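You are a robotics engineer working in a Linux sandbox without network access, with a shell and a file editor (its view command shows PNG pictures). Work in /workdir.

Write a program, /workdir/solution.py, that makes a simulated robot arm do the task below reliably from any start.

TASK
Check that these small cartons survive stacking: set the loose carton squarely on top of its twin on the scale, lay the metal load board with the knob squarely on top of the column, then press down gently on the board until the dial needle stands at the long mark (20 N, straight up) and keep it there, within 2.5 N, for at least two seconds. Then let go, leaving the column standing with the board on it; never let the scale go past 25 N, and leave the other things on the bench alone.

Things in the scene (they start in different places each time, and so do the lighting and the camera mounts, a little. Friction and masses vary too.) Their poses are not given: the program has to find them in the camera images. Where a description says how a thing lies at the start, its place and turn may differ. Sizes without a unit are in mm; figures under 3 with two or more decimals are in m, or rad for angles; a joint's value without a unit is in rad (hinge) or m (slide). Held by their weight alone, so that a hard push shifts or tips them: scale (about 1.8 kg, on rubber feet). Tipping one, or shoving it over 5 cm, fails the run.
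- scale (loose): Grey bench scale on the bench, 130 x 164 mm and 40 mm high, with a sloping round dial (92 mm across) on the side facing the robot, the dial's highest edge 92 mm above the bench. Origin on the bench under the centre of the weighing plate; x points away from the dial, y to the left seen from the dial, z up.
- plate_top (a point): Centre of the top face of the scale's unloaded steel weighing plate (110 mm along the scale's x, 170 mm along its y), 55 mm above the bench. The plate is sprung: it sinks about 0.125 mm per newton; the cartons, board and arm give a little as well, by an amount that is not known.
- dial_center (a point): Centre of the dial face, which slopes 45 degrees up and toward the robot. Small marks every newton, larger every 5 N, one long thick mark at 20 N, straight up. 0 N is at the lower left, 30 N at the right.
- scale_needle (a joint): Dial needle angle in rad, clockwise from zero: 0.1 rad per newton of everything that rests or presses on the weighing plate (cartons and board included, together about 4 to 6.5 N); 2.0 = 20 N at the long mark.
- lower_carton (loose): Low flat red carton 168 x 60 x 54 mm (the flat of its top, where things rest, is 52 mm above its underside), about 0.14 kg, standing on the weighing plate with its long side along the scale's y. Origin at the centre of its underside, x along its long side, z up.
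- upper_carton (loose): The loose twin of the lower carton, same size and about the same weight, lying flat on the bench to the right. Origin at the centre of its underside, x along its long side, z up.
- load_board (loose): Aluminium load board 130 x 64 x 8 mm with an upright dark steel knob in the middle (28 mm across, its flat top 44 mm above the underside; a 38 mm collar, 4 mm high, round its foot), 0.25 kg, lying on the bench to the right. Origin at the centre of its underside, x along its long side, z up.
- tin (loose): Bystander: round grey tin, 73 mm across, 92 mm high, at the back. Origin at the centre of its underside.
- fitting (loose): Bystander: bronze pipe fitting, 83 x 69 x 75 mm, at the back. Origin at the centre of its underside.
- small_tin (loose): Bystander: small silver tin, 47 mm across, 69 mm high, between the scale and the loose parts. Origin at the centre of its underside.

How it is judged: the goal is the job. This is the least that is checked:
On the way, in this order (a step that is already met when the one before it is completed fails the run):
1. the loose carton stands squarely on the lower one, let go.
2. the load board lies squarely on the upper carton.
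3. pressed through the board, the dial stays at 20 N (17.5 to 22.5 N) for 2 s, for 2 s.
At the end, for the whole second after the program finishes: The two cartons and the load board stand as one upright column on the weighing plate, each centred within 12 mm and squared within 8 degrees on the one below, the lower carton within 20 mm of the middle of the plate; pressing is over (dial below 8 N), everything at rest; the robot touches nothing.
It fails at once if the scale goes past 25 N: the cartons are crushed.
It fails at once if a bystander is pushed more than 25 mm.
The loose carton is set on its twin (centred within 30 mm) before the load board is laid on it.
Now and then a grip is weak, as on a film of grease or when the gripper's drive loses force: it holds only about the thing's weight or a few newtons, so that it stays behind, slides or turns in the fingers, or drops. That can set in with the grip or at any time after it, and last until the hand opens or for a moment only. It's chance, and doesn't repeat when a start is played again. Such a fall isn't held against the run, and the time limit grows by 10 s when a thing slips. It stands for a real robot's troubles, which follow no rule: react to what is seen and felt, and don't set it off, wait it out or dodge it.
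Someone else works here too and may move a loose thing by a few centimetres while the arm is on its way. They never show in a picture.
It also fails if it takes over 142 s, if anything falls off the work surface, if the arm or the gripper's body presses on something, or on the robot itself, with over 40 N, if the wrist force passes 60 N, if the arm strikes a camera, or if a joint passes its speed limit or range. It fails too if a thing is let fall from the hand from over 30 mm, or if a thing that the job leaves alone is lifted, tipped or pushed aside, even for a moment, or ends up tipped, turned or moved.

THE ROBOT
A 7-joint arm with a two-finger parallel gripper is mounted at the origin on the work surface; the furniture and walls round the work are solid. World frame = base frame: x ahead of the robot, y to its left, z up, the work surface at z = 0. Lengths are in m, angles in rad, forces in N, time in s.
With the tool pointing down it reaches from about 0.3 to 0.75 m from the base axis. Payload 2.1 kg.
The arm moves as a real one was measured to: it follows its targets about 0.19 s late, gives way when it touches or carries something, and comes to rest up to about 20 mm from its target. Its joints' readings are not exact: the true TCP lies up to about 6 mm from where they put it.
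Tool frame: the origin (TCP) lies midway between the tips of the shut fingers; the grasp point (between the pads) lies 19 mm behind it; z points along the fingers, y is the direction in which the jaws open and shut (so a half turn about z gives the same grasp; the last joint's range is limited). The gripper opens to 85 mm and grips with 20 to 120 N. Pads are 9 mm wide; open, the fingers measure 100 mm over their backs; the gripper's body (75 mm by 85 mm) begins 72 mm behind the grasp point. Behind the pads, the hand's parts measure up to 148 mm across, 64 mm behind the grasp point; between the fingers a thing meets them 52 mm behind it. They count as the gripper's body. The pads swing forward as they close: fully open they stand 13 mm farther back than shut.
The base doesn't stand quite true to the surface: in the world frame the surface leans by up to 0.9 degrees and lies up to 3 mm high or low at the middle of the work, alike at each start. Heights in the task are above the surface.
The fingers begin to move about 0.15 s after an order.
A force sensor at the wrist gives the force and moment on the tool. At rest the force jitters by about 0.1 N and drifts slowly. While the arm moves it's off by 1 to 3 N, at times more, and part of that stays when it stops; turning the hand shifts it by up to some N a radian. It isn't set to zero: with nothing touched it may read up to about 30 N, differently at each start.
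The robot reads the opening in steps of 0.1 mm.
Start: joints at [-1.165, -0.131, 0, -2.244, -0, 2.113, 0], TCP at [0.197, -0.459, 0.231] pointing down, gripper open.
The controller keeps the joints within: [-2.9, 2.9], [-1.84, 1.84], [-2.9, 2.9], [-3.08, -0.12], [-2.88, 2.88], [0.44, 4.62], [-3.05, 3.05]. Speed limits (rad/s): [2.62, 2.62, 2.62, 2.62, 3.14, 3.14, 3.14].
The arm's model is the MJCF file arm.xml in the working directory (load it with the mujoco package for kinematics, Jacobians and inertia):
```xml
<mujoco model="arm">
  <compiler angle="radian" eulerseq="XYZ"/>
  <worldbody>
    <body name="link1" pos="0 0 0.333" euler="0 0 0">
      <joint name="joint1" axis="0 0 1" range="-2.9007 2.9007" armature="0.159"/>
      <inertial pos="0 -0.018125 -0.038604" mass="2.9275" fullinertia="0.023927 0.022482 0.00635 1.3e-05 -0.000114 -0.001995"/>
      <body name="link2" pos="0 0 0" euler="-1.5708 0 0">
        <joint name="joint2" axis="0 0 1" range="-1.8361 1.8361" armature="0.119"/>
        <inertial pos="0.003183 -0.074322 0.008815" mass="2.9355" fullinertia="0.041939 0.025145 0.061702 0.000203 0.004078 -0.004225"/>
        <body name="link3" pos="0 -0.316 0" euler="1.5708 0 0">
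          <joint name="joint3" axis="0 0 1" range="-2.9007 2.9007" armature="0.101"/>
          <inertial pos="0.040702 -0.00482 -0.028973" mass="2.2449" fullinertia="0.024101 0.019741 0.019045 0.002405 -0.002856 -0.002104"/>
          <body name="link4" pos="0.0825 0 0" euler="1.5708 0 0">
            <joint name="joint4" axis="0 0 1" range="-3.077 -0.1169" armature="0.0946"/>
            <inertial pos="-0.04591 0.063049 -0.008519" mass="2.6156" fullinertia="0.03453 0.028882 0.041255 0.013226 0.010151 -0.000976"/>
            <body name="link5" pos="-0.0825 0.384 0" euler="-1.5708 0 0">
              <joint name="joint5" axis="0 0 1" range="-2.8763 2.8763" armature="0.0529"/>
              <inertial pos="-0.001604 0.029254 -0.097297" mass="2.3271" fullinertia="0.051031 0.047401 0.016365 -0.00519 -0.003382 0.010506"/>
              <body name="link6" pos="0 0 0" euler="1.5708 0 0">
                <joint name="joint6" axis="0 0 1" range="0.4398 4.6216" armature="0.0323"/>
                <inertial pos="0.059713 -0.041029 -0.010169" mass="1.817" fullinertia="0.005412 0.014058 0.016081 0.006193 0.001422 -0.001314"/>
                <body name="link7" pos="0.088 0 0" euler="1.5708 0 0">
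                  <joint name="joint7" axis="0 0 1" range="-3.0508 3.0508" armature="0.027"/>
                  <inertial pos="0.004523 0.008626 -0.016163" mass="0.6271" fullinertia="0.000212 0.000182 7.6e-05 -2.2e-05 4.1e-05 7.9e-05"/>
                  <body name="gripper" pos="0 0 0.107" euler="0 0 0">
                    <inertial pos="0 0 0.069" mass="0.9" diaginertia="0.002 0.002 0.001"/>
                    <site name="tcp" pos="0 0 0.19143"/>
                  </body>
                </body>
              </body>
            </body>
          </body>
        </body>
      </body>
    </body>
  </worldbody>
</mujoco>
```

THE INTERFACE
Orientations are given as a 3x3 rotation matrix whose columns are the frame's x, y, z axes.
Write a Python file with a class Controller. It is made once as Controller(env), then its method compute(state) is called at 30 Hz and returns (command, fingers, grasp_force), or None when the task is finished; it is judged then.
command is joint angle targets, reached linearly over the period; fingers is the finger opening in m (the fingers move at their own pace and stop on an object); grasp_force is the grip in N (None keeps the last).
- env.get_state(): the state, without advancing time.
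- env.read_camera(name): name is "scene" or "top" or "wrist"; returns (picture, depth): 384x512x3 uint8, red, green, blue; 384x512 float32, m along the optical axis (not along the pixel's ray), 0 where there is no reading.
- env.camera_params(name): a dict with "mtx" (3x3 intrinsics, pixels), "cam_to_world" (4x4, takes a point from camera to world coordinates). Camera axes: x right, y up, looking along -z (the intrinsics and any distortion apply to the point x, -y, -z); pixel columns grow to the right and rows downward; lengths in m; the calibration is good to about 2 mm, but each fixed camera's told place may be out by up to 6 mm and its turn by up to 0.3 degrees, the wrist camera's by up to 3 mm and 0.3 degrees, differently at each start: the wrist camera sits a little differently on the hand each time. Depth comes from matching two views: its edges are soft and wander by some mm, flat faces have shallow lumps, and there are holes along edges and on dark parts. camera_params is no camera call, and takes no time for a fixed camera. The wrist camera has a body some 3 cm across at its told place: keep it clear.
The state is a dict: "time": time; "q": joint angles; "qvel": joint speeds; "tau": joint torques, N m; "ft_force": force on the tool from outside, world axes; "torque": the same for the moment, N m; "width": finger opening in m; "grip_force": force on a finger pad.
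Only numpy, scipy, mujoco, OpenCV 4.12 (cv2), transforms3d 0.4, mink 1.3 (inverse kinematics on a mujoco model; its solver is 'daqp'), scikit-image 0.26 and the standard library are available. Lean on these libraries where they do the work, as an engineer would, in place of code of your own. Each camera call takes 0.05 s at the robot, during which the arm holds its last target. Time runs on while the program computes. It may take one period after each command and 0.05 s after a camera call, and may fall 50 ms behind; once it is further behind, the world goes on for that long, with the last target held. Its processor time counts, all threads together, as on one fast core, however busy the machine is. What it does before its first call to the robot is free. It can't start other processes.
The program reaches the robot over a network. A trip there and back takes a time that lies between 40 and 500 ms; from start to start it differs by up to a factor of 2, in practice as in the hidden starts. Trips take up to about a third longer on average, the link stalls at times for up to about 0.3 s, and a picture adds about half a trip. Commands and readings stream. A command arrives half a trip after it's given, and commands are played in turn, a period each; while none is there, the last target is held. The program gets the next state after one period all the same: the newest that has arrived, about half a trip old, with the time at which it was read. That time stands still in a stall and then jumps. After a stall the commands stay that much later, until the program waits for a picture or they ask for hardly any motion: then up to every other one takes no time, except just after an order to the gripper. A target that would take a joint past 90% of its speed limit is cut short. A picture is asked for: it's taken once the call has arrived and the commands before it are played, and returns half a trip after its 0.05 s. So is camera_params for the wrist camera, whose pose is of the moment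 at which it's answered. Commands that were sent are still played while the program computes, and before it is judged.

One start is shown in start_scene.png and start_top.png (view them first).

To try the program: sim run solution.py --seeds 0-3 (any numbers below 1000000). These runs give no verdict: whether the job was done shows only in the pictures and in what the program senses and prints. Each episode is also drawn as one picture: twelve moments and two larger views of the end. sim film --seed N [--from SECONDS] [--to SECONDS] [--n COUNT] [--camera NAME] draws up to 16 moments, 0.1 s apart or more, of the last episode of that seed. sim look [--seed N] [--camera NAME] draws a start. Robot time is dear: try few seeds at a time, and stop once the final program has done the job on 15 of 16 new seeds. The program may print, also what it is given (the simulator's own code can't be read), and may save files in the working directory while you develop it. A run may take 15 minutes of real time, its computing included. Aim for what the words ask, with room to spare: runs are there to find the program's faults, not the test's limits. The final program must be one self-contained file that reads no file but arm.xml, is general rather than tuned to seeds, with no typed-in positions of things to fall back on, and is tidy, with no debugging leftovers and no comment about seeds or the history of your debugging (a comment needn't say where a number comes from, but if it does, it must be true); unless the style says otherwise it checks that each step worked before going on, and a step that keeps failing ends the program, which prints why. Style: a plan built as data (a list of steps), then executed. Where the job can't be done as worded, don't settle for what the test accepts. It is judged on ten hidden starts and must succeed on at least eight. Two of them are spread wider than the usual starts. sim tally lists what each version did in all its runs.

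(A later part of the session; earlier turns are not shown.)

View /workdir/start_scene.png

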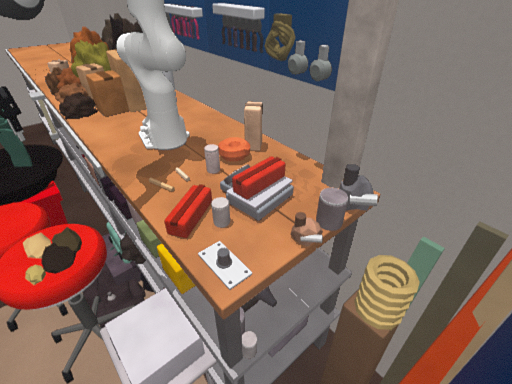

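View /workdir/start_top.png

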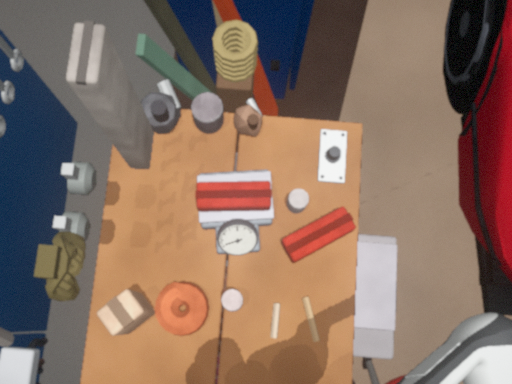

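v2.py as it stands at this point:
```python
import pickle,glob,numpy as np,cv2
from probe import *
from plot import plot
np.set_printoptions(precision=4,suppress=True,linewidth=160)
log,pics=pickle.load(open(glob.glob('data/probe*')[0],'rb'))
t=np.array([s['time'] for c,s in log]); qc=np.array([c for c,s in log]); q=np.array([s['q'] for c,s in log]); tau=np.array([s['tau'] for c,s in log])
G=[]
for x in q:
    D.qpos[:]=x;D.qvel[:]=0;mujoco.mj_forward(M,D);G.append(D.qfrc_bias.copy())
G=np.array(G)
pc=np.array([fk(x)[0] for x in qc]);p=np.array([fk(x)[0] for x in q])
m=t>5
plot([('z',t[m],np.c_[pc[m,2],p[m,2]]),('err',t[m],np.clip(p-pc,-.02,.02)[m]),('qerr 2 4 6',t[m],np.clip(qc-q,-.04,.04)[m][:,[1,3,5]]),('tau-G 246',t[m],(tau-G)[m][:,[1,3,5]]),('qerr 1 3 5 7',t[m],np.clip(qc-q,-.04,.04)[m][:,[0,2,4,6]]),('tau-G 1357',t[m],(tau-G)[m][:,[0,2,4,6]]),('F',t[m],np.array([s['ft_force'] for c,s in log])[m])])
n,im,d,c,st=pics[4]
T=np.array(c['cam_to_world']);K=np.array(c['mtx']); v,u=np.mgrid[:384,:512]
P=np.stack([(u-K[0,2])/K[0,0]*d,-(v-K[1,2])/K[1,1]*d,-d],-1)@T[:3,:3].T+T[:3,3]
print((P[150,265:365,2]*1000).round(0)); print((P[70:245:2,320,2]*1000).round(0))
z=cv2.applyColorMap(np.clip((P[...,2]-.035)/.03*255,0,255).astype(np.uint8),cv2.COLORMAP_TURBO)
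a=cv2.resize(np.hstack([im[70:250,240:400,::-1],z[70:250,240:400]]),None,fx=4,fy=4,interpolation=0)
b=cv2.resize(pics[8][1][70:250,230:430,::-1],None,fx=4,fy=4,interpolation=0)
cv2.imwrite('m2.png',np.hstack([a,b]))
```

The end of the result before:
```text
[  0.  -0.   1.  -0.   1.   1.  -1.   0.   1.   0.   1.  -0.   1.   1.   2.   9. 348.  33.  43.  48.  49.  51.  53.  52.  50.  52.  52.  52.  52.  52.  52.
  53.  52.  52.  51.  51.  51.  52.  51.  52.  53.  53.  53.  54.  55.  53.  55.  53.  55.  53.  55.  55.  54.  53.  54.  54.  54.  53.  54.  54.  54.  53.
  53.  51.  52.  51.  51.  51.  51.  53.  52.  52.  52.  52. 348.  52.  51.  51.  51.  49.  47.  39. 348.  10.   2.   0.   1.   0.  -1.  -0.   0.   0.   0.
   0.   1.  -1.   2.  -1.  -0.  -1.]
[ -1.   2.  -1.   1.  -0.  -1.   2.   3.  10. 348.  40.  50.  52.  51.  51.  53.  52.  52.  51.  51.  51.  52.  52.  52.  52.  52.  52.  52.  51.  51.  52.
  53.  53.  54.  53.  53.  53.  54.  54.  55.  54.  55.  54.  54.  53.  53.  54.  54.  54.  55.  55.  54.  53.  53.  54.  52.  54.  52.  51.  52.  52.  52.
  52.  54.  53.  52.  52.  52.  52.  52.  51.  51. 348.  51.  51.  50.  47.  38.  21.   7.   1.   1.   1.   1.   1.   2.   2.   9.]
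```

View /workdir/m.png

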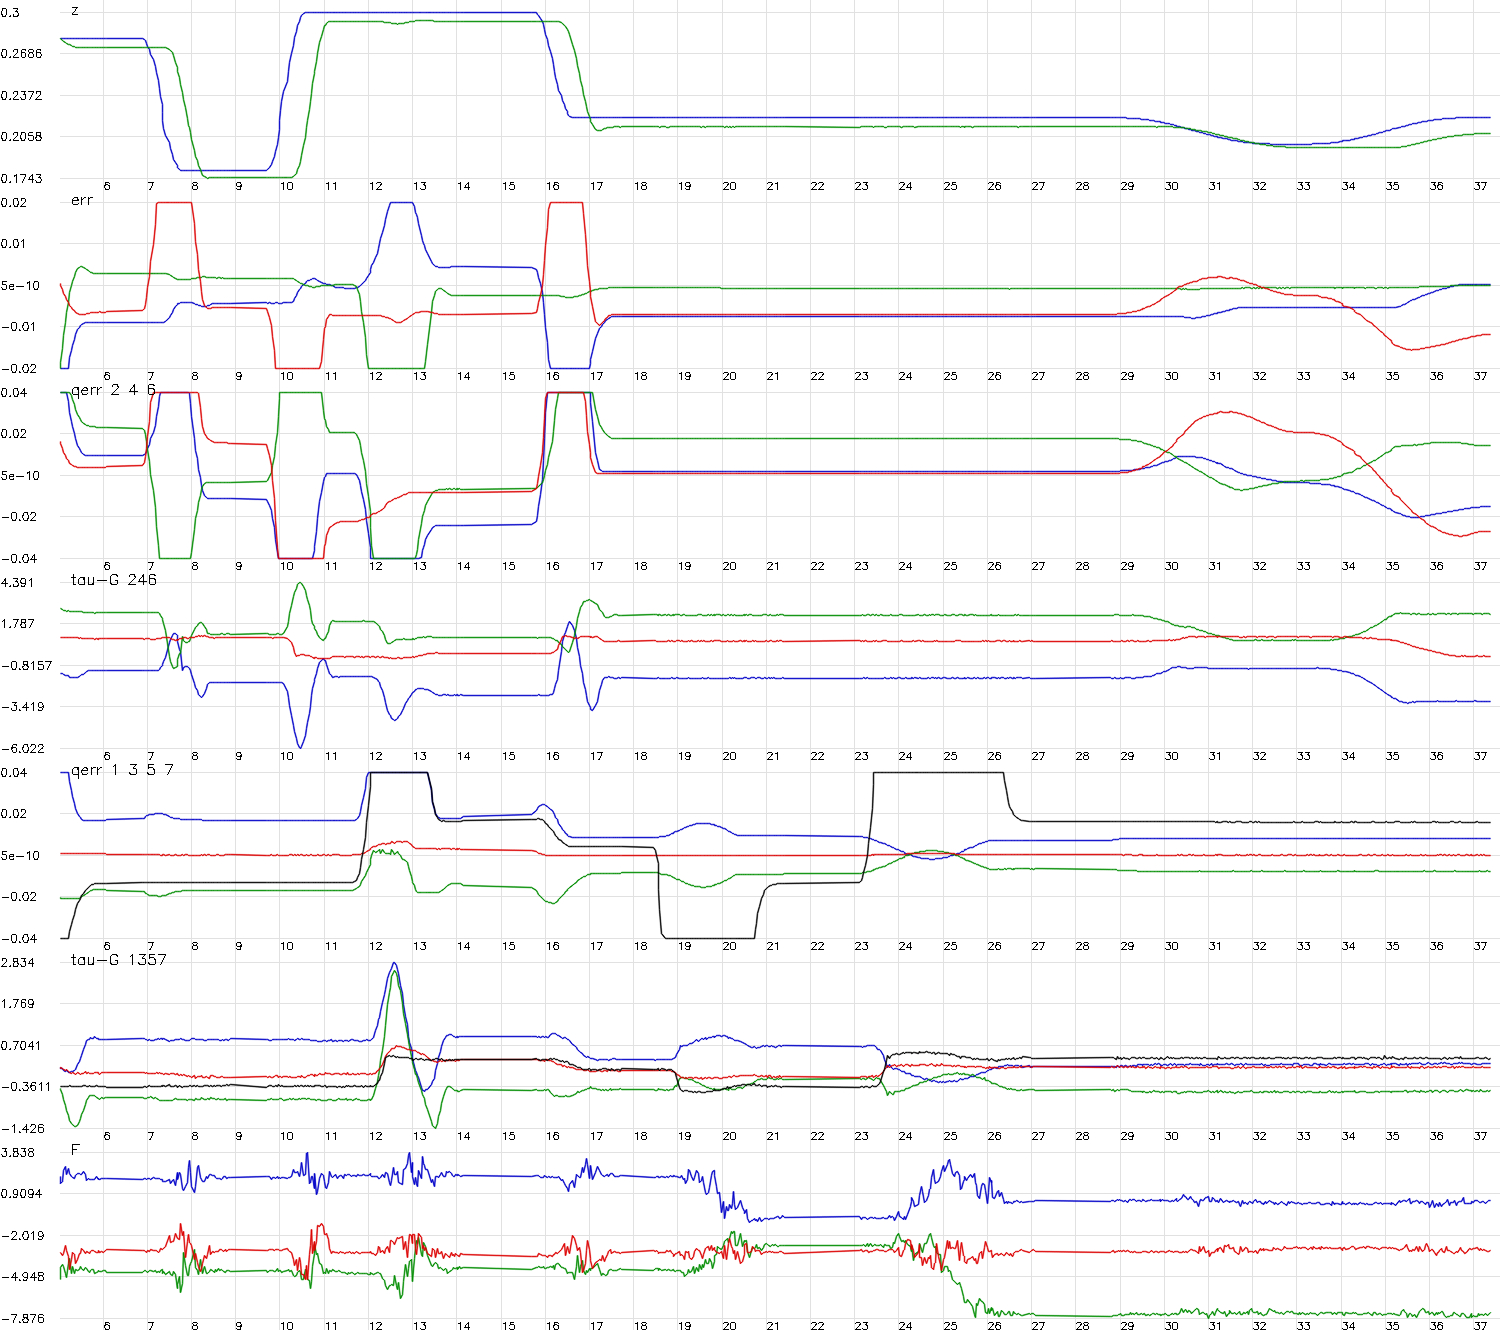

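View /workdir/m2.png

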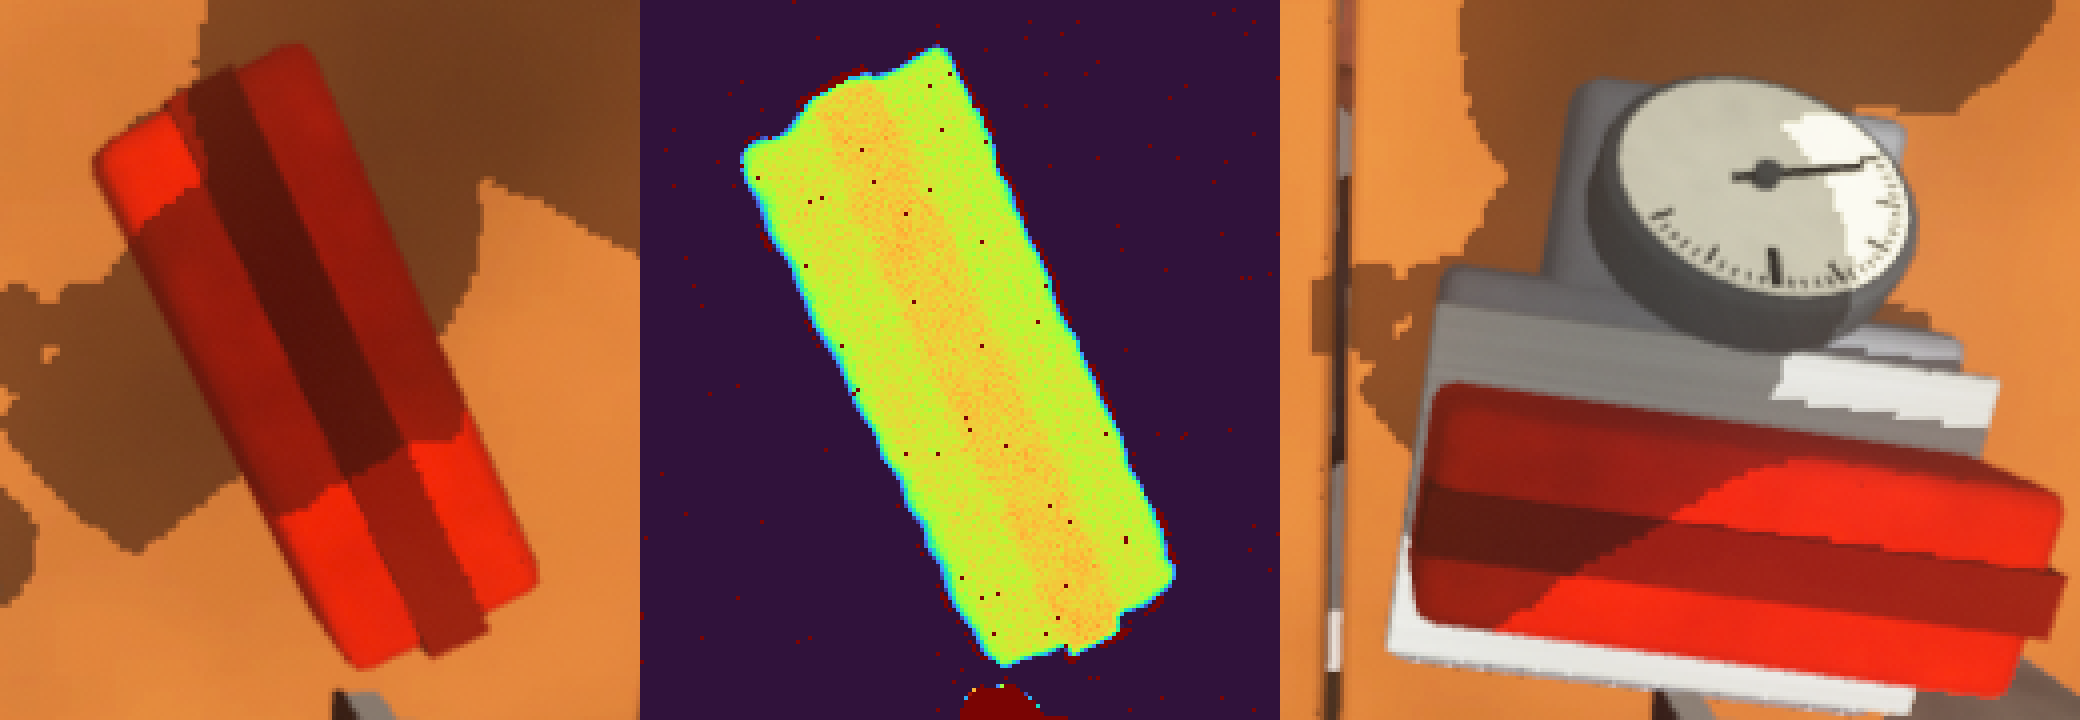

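```bash
cd /workdir; cat > v3.py <<'EOF'
exec(open('v2.py').read().split('pc=np')[0])
qv=np.array([s['qvel'] for c,s in log])
lag=10
A=[];b=[];I=[]
for i in range(lag+3,len(t)):
    if np.abs(qv[i]).max()>.04 or np.abs(qc[i]-qc[i-lag]).max()>.012: continue
    fk(q[i]); J=np.zeros((6,7)); p,R=fk(q[i])
    I.append(i)
for off in (0,.1,.19143,.25):
  A=[];b=[]
  for i in I:
    p,R=fk(q[i]); J=np.zeros((6,7)); mujoco.mj_jac(M,D,J[:3],J[3:],p-off*R[:,2],8)
    e=qc[i-lag]-q[i]
    A.append(np.c_[np.diag(e),J[:3].T@J[:3]@e,J[3:].T@J[3:]@e,np.eye(7),J[2]]); b.append(tau[i]-G[i])
  A=np.vstack(A);b=np.concatenate(b); x=np.linalg.lstsq(A,b,rcond=None)[0]; print(off,x,(A@x-b).reshape(-1,7).std(0))
EOF
python v3.py
```

```text
0 [ 55.8835  52.154   30.0881  35.0211  23.6163  20.5227  21.3415 228.9657   2.7291  -0.1978   0.4061  -0.2196  -0.6925   0.0613  -0.1503  -0.0195   1.9853] [0.0901 0.1537 0.0791 0.1957 0.0678 0.0728 0.025 ]
0.1 [ 47.4311  39.4504  39.8594  30.4591  34.6119  22.9119  16.3683 282.1713   7.8347  -0.0634  -0.4504  -0.0759   0.1125   0.0372   0.0336  -0.0191   0.1492] [0.0558 0.1204 0.0524 0.1221 0.0396 0.0462 0.0236]
0.19143 [ 43.9171  29.6971  44.5168  30.5387  46.3784  24.9586  13.0453 304.1902  11.2461   0.0119  -1.0312   0.009    0.7043   0.0211   0.1876  -0.0189  -1.029 ] [0.0429 0.1151 0.0471 0.0962 0.0242 0.0455 0.0228]
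0.25 [ 44.764   25.4901  44.1142  32.7083  52.037   25.7451  12.1884 303.7705  12.1258   0.0191  -1.2648   0.0208   0.9653   0.0168   0.2588  -0.0188  -1.4788] [0.0459 0.1229 0.0531 0.1132 0.0226 0.0835 0.0226]
```

```bash
cd /workdir; cat > v4.py <<'EOF'
exec(open('v2.py').read().split('pc=np')[0])
qv=np.array([s['qvel'] for c,s in log])
_,u=np.unique(t,return_index=True); t,q,qv,tau,qc=t[u],q[u],qv[u],tau[u],qc[u]
qa=np.gradient(qv,t,axis=0); ID=[];JZ=[]
for a,b,c in zip(q,qv,qa):
    D.qpos[:]=a;D.qvel[:]=b;D.qacc[:]=c;mujoco.mj_inverse(M,D);ID.append(D.qfrc_inverse.copy())
r=tau-np.array(ID)
for j in range(7):
    m=np.abs(qv[:,j])>.008
    if m.sum()<5: continue
    A=np.c_[np.sign(qv[m,j]),qv[m,j],np.ones(m.sum())];x=np.linalg.lstsq(A,r[m,j],rcond=None)[0];print(j+1,m.sum(),x,(A@x-r[m,j]).std())
    for lo,hi in((-9,-.2),(-.2,-.05),(-.05,-.008),(.008,.05),(.05,.2),(.2,9)):
        m=(qv[:,j]>lo)&(qv[:,j]<hi); print('    ',lo,hi,m.sum(),np.median(r[m,j]).round(2) if m.sum() else '',end='')
    print()
print(np.round(np.diff(t)[200:260],3)); print(qv[600:700].std(0))
# scene geometry
n,im,d,c,st=pics[0]
T=np.array(c['cam_to_world']);K=np.array(c['mtx']); v,u=np.mgrid[:384,:512]
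P=np.stack([(u-K[0,2])/K[0,0]*d,-(v-K[1,2])/K[1,1]*d,-d],-1)@T[:3,:3].T+T[:3,3]
for uv in((178,192),(175,242),(130,165),(115,140),(90,100),(70,60),(146,115),(193,112),(236,116),(350,115),(358,300),(100,250),(75,195),(70,245),(60,285),(130,325),(188,315),(238,300),(336,200),(268,145),(285,235)): print(uv,P[uv[1],uv[0]],im[uv[1],uv[0]])
EOF
python v4.py
```

```text
1 151 [0.3833 0.5112 0.3833] 0.1237986038439628
     -9 -0.2 0      -0.2 -0.05 0      -0.05 -0.008 0      0.008 0.05 28 0.84     0.05 0.2 35 0.8     0.2 9 88 0.95
2 253 [ 0.9775  0.3979 -1.9804] 0.12197353213490299
     -9 -0.2 35 -3.02     -0.2 -0.05 42 -2.92     -0.05 -0.008 33 -3.09     0.008 0.05 65 -1.03     0.05 0.2 62 -0.92     0.2 9 16 -0.83
3 89 [  0.9266 -10.4735   0.1348] 0.1637227452319483
     -9 -0.2 0      -0.2 -0.05 0      -0.05 -0.008 46 -0.55     0.008 0.05 42 0.75     0.05 0.2 1 0.24     0.2 9 0 
4 204 [0.8219 0.4116 1.6413] 0.10683244508851489
     -9 -0.2 21 0.71     -0.2 -0.05 29 0.83     -0.05 -0.008 45 0.84     0.008 0.05 41 2.43     0.05 0.2 54 2.5     0.2 9 14 2.61
6 221 [ 0.628  -0.1044  0.3163] 0.021583431501546988
     -9 -0.2 36 -0.27     -0.2 -0.05 18 -0.29     -0.05 -0.008 27 -0.31     0.008 0.05 73 0.95     0.05 0.2 36 0.92     0.2 9 31 0.91
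7 293 [ 0.3686  0.052  -0.0073] 0.0249926686869775
     -9 -0.2 65 -0.42     -0.2 -0.05 50 -0.39     -0.05 -0.008 51 -0.37     0.008 0.05 12 0.37     0.05 0.2 15 0.37     0.2 9 100 0.4
[0.033 0.033 0.033 0.033 0.008 0.033 0.033 0.092 0.025 0.033 0.033 0.042 0.033 0.033 0.033 0.033 0.025 0.033 0.042 0.033 0.033 0.025 0.033 0.025 0.025 0.033
 0.033 0.008 0.033 0.033 0.05  0.033 0.05  0.033 0.008 0.033 0.033 0.033 0.033 0.033 0.067 0.042 0.033 0.033 0.033 0.033 0.033 0.033 0.033 0.017 0.033 0.033
 0.033 0.033 0.042 0.033 0.033 0.025 0.033 0.042]
[0.0004 0.007  0.0005 0.0032 0.0004 0.0081 0.0004]
(178, 192) [0.5219 0.1516 0.1078] [135  41  32]
(175, 242) [0.4204 0.1633 0.057 ] [139 138 129]
(130, 165) [0.5831 0.2553 0.1087] [118 109  98]
(115, 140) [0.5914 0.2538 0.2697] [122 115 104]
(90, 100) [0.5959 0.2499 0.4725] [134 125 115]
(70, 60) [0.6379 0.2668 0.528 ] [159 148 136]
(146, 115) [0.6909 0.2201 0.1226] [82 80 79]
(193, 112) [0.7076 0.1207 0.0892] [153 142 140]
(236, 116) [0.7066 0.0248 0.0599] [118  90  72]
(350, 115) [0.2699 0.0197 1.341 ] [182 131  87]
(358, 300) [0.2699 0.0197 1.341 ] [191 135  89]
(100, 250) [0.4118 0.3404 0.0013] [193 138  92]
(75, 195) [0.4714 0.3041 0.3445] [160 161 151]
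(70, 245) [0.3839 0.3068 0.3533] [161 162 153]
(60, 285) [0.3131 0.2933 0.4435] [82 70 46]
(130, 325) [0.2466 0.2386 0.1641] [156 129 107]
(188, 315) [0.2627 0.139  0.0094] [186 133  89]
(238, 300) [0.2922 0.027  0.0814] [217 200 192]
(336, 200) [ 0.5055 -0.1928  0.0694] [206 197 189]
(268, 145) [ 0.6443 -0.0479  0.033 ] [118 123 123]
(285, 235) [ 0.432  -0.079   0.0526] [134  38  24]
```

```bash
cd /workdir; cat > v5.py <<'EOF'
exec(open('v2.py').read().split('t=np.array')[0])
def cloud(k):
    n,im,d,c,st=pics[k]
    T=np.array(c['cam_to_world']);K=np.array(c['mtx']); v,u=np.mgrid[:384,:512]
    P=np.stack([(u-K[0,2])/K[0,0]*d,-(v-K[1,2])/K[1,1]*d,-d],-1)@T[:3,:3].T+T[:3,3]
    ok=(d>0)&((cv2.dilate(d,np.ones((3,3)))-cv2.erode(d,np.ones((3,3))))<.04)
    return P[ok]
def hm(P):
    P=P[(P[:,0]>-.1)&(P[:,0]<.9)&(np.abs(P[:,1])<.5)&(P[:,2]>-.02)]; P=P[np.argsort(P[:,2])]
    z=np.zeros((250,250)); z[((.9-P[:,0])*250).astype(int),((.5-P[:,1])*250).astype(int)]=P[:,2]+.02
    im=cv2.resize(cv2.applyColorMap(np.clip(z/.82*255,0,255).astype(np.uint8),cv2.COLORMAP_TURBO),(1000,1000),interpolation=0)
    for k in range(10):
        cv2.line(im,(0,k*100),(1000,k*100),(99,)*3);cv2.line(im,(k*100,0),(k*100,1000),(99,)*3)
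        cv2.putText(im,'%.1f'%(.9-k/10),(0,k*100),0,.5,(255,)*3);cv2.putText(im,'%.1f'%(.5-k/10),(k*100,20),0,.5,(255,)*3)
    for k in range(8): cv2.putText(im,'%.1f'%(k/10),(940,500+k*30),0,.7,cv2.applyColorMap(np.uint8([[(k/10+.02)/.82*255]]),cv2.COLORMAP_TURBO)[0,0].tolist(),2)
    return im
cv2.imwrite('m.png',np.hstack([hm(np.vstack([cloud(0),cloud(1)])),hm(np.vstack([cloud(10),cloud(11)]))]))
# hand outline in the tool frame
for k in (4,9):
    p,R=fk(pics[k][4]['q']); L=(cloud(k)-p)@R; L=L[(np.abs(L[:,0])<.04)&(L[:,2]<.01)&(L[:,2]>-.12)&(np.abs(L[:,1])<.1)]
    print(pics[k][4]['width'])
    for z in np.arange(0,-.11,-.008):
        s=L[np.abs(L[:,2]-z)<.004]
        if len(s)>3: print('%.3f'%z,len(s),np.percentile(s[:,1],[1,99]),np.percentile(np.abs(s[:,1]),2).round(4),np.percentile(s[:,0],[2,98]))
EOF
python v5.py; for s in $(seq 10 29); do sim look --seed $s --camera top >/dev/null; done; python -c "
import cv2,numpy as np
ims=[cv2.imread(f'pics/look_{i}.png')[80:350,70:410] for i in range(9,29)]
cv2.imwrite('m2.png',np.vstack([np.hstack(ims[i:i+5]) for i in (0,5,10,15)]))"
```

View /workdir/m.png

View /workdir/m2.png

```text
0.085008
-0.016 49 [-0.0488  0.0491] 0.041 [-0.0051  0.0034]
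-0.024 160 [-0.0471  0.0478] 0.0407 [-0.0053  0.0026]
-0.032 185 [-0.0477  0.0488] 0.0412 [-0.0082  0.0013]
-0.040 336 [-0.052   0.0547] 0.0409 [-0.0094  0.001 ]
-0.048 561 [-0.0538  0.0551] 0.0408 [-0.0094  0.0031]
-0.056 859 [-0.0534  0.0559] 0.0415 [-0.0096  0.0039]
-0.064 522 [-0.0526  0.055 ] 0.0434 [-0.0097  0.0025]
-0.072 282 [-0.0665  0.07  ] 0.0407 [-0.0128 -0.0033]
-0.080 2046 [-0.0692  0.0697] 0.039 [-0.014   0.0072]
-0.088 4500 [-0.0701  0.0704] 0.0353 [-0.0142  0.0089]
-0.096 4296 [-0.069   0.0713] 0.0023 [-0.0178  0.0079]
-0.104 4934 [-0.0676  0.0707] 0.0008 [-0.018  -0.0018]
0.028013999999999997
0.000 13 [-0.0145  0.0213] 0.0141 [-0.0035  0.0011]
-0.008 58 [-0.0183  0.021 ] 0.0141 [-0.005   0.0014]
-0.016 73 [-0.0181  0.0206] 0.0138 [-0.0074 -0.0025]
-0.024 111 [-0.0226  0.0215] 0.014 [-0.0096 -0.0036]
-0.032 272 [-0.0237  0.0275] 0.0132 [-0.0096 -0.0039]
-0.040 472 [-0.0246  0.0275] 0.0134 [-0.0098  0.0027]
-0.048 279 [-0.0251  0.0242] 0.0138 [-0.0097  0.0003]
-0.056 120 [-0.0228  0.0269] 0.0146 [-0.0122 -0.0037]
-0.064 539 [-0.0378  0.0387] 0.0153 [-0.0139 -0.0065]
-0.072 2504 [-0.0447  0.0478] 0.0163 [-0.0135  0.0091]
-0.080 1810 [-0.0471  0.0508] 0.0155 [-0.0155  0.0099]
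-0.088 2493 [-0.0517  0.0545] 0.0114 [-0.0178  0.0097]
-0.096 4287 [-0.0552  0.0565] 0.0016 [-0.0179  0.0086]
-0.104 4045 [-0.0591  0.0618] 0.0009 [-0.0179 -0.0039]
```

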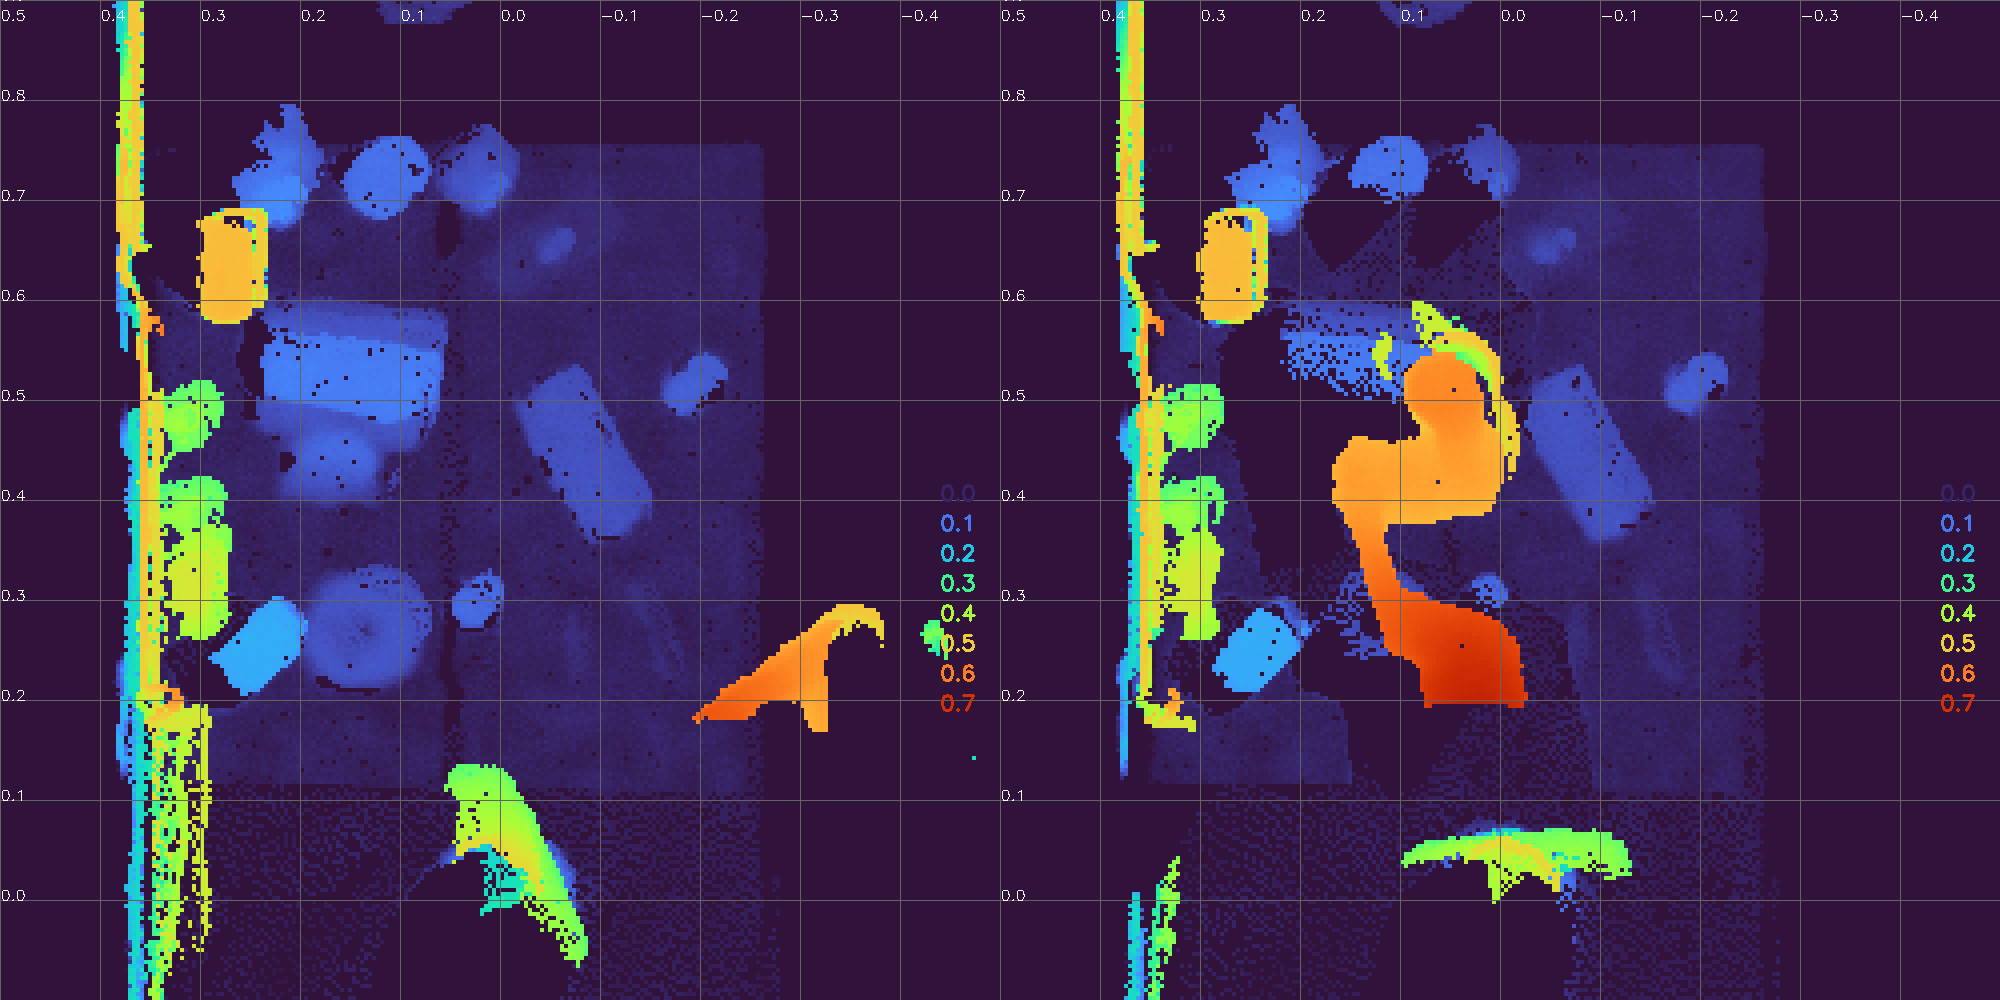

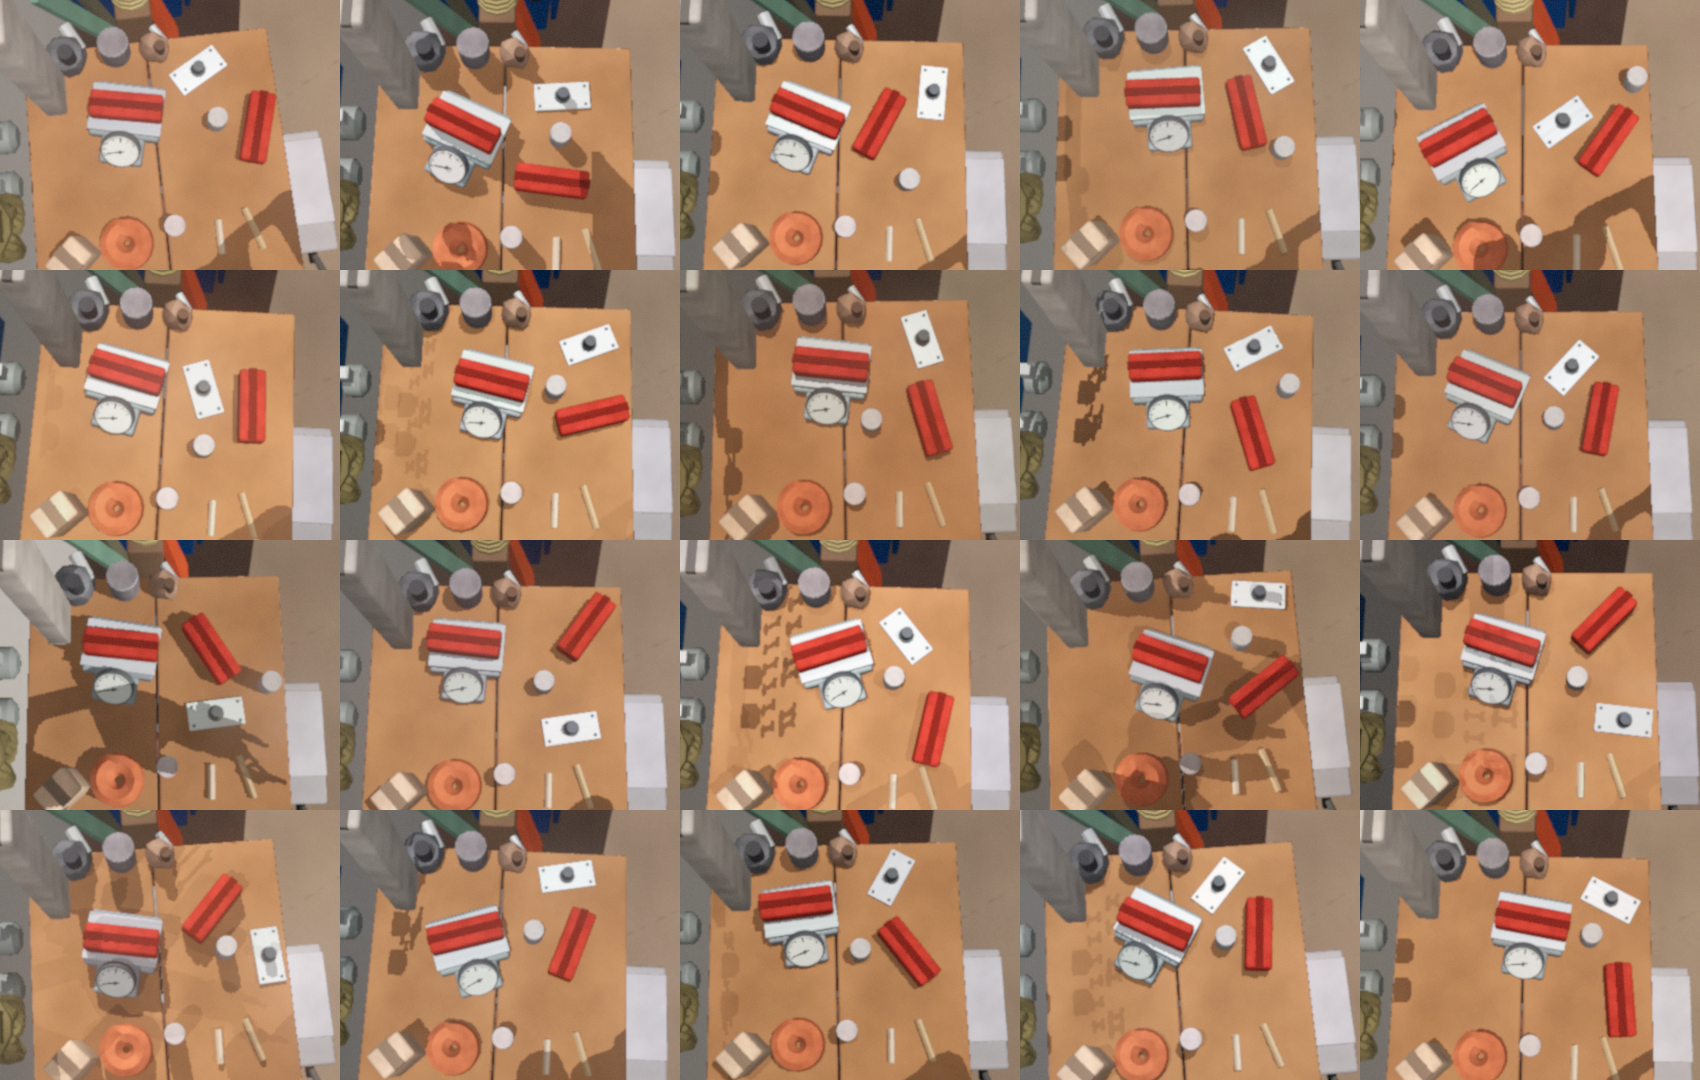

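```bash
cd /workdir; cat > armsim.py <<'EOF'
"""offline model of the arm, fitted to the probe log"""
import numpy as np,mujoco
class Sim:
    def __init__(s,q,fr=(.8,1,.62,.82,.35,.62,.37),load=2.9,ds=1.):
        s.M=M=mujoco.MjModel.from_xml_path('arm.xml'); s.D=mujoco.MjData(M); M.opt.timestep=1/480; M.opt.gravity[:]=0
        M.dof_frictionloss[:]=fr; M.dof_solimp[:,:2]=.9999; M.dof_solref[:,0]=.005; M.dof_damping[:]=[.4,.4,.4,.4,.05,.05,.05]
        s.D.qpos[:]=q; s.prev=np.array(q); s.load=load; s.ds=ds; mujoco.mj_forward(M,s.D)
    def step(s,qc):
        M,D=s.M,s.D; J=np.zeros((6,7))
        for k in range(16):
            c=s.prev+(qc-s.prev)*(k+1)/16
            mujoco.mj_jac(M,D,J[:3],J[3:],D.xpos[8],8)
            K=np.diag([40,30,50,25,35,25,10.])+J.T@np.diag([400]*3+[15]*3)@J
            B=np.diag([4,6,5,5,3,2,1.])+J.T@np.diag([37]*3+[2]*3)@J
            D.qfrc_applied[:]=K@(c-D.qpos)-s.ds*B@D.qvel-J[2]*s.load; mujoco.mj_step(M,D)
        s.prev=np.array(qc)
EOF
cat > v6.py <<'EOF'
exec(open('v2.py').read().split('G=[]')[0])
from armsim import Sim
S=Sim(q[0]); qs=[]
for c in qc: S.step(c); qs.append(S.D.qpos.copy())
qs=np.array(qs); L=10
p=np.array([fk(x)[0] for x in q[L:]]); ps=np.array([fk(x)[0] for x in qs[:-L]]); i=np.arange(len(p))/30
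plot([(n,i,np.c_[p[:,k],ps[:,k]]) for k,n in enumerate('xyz')]+[('d',i,np.clip(p-ps,-.006,.006)),('dq',i,np.clip(q[L:]-qs[:-L],-.02,.02))],H=240)
EOF
python v6.py
```

View /workdir/m.png

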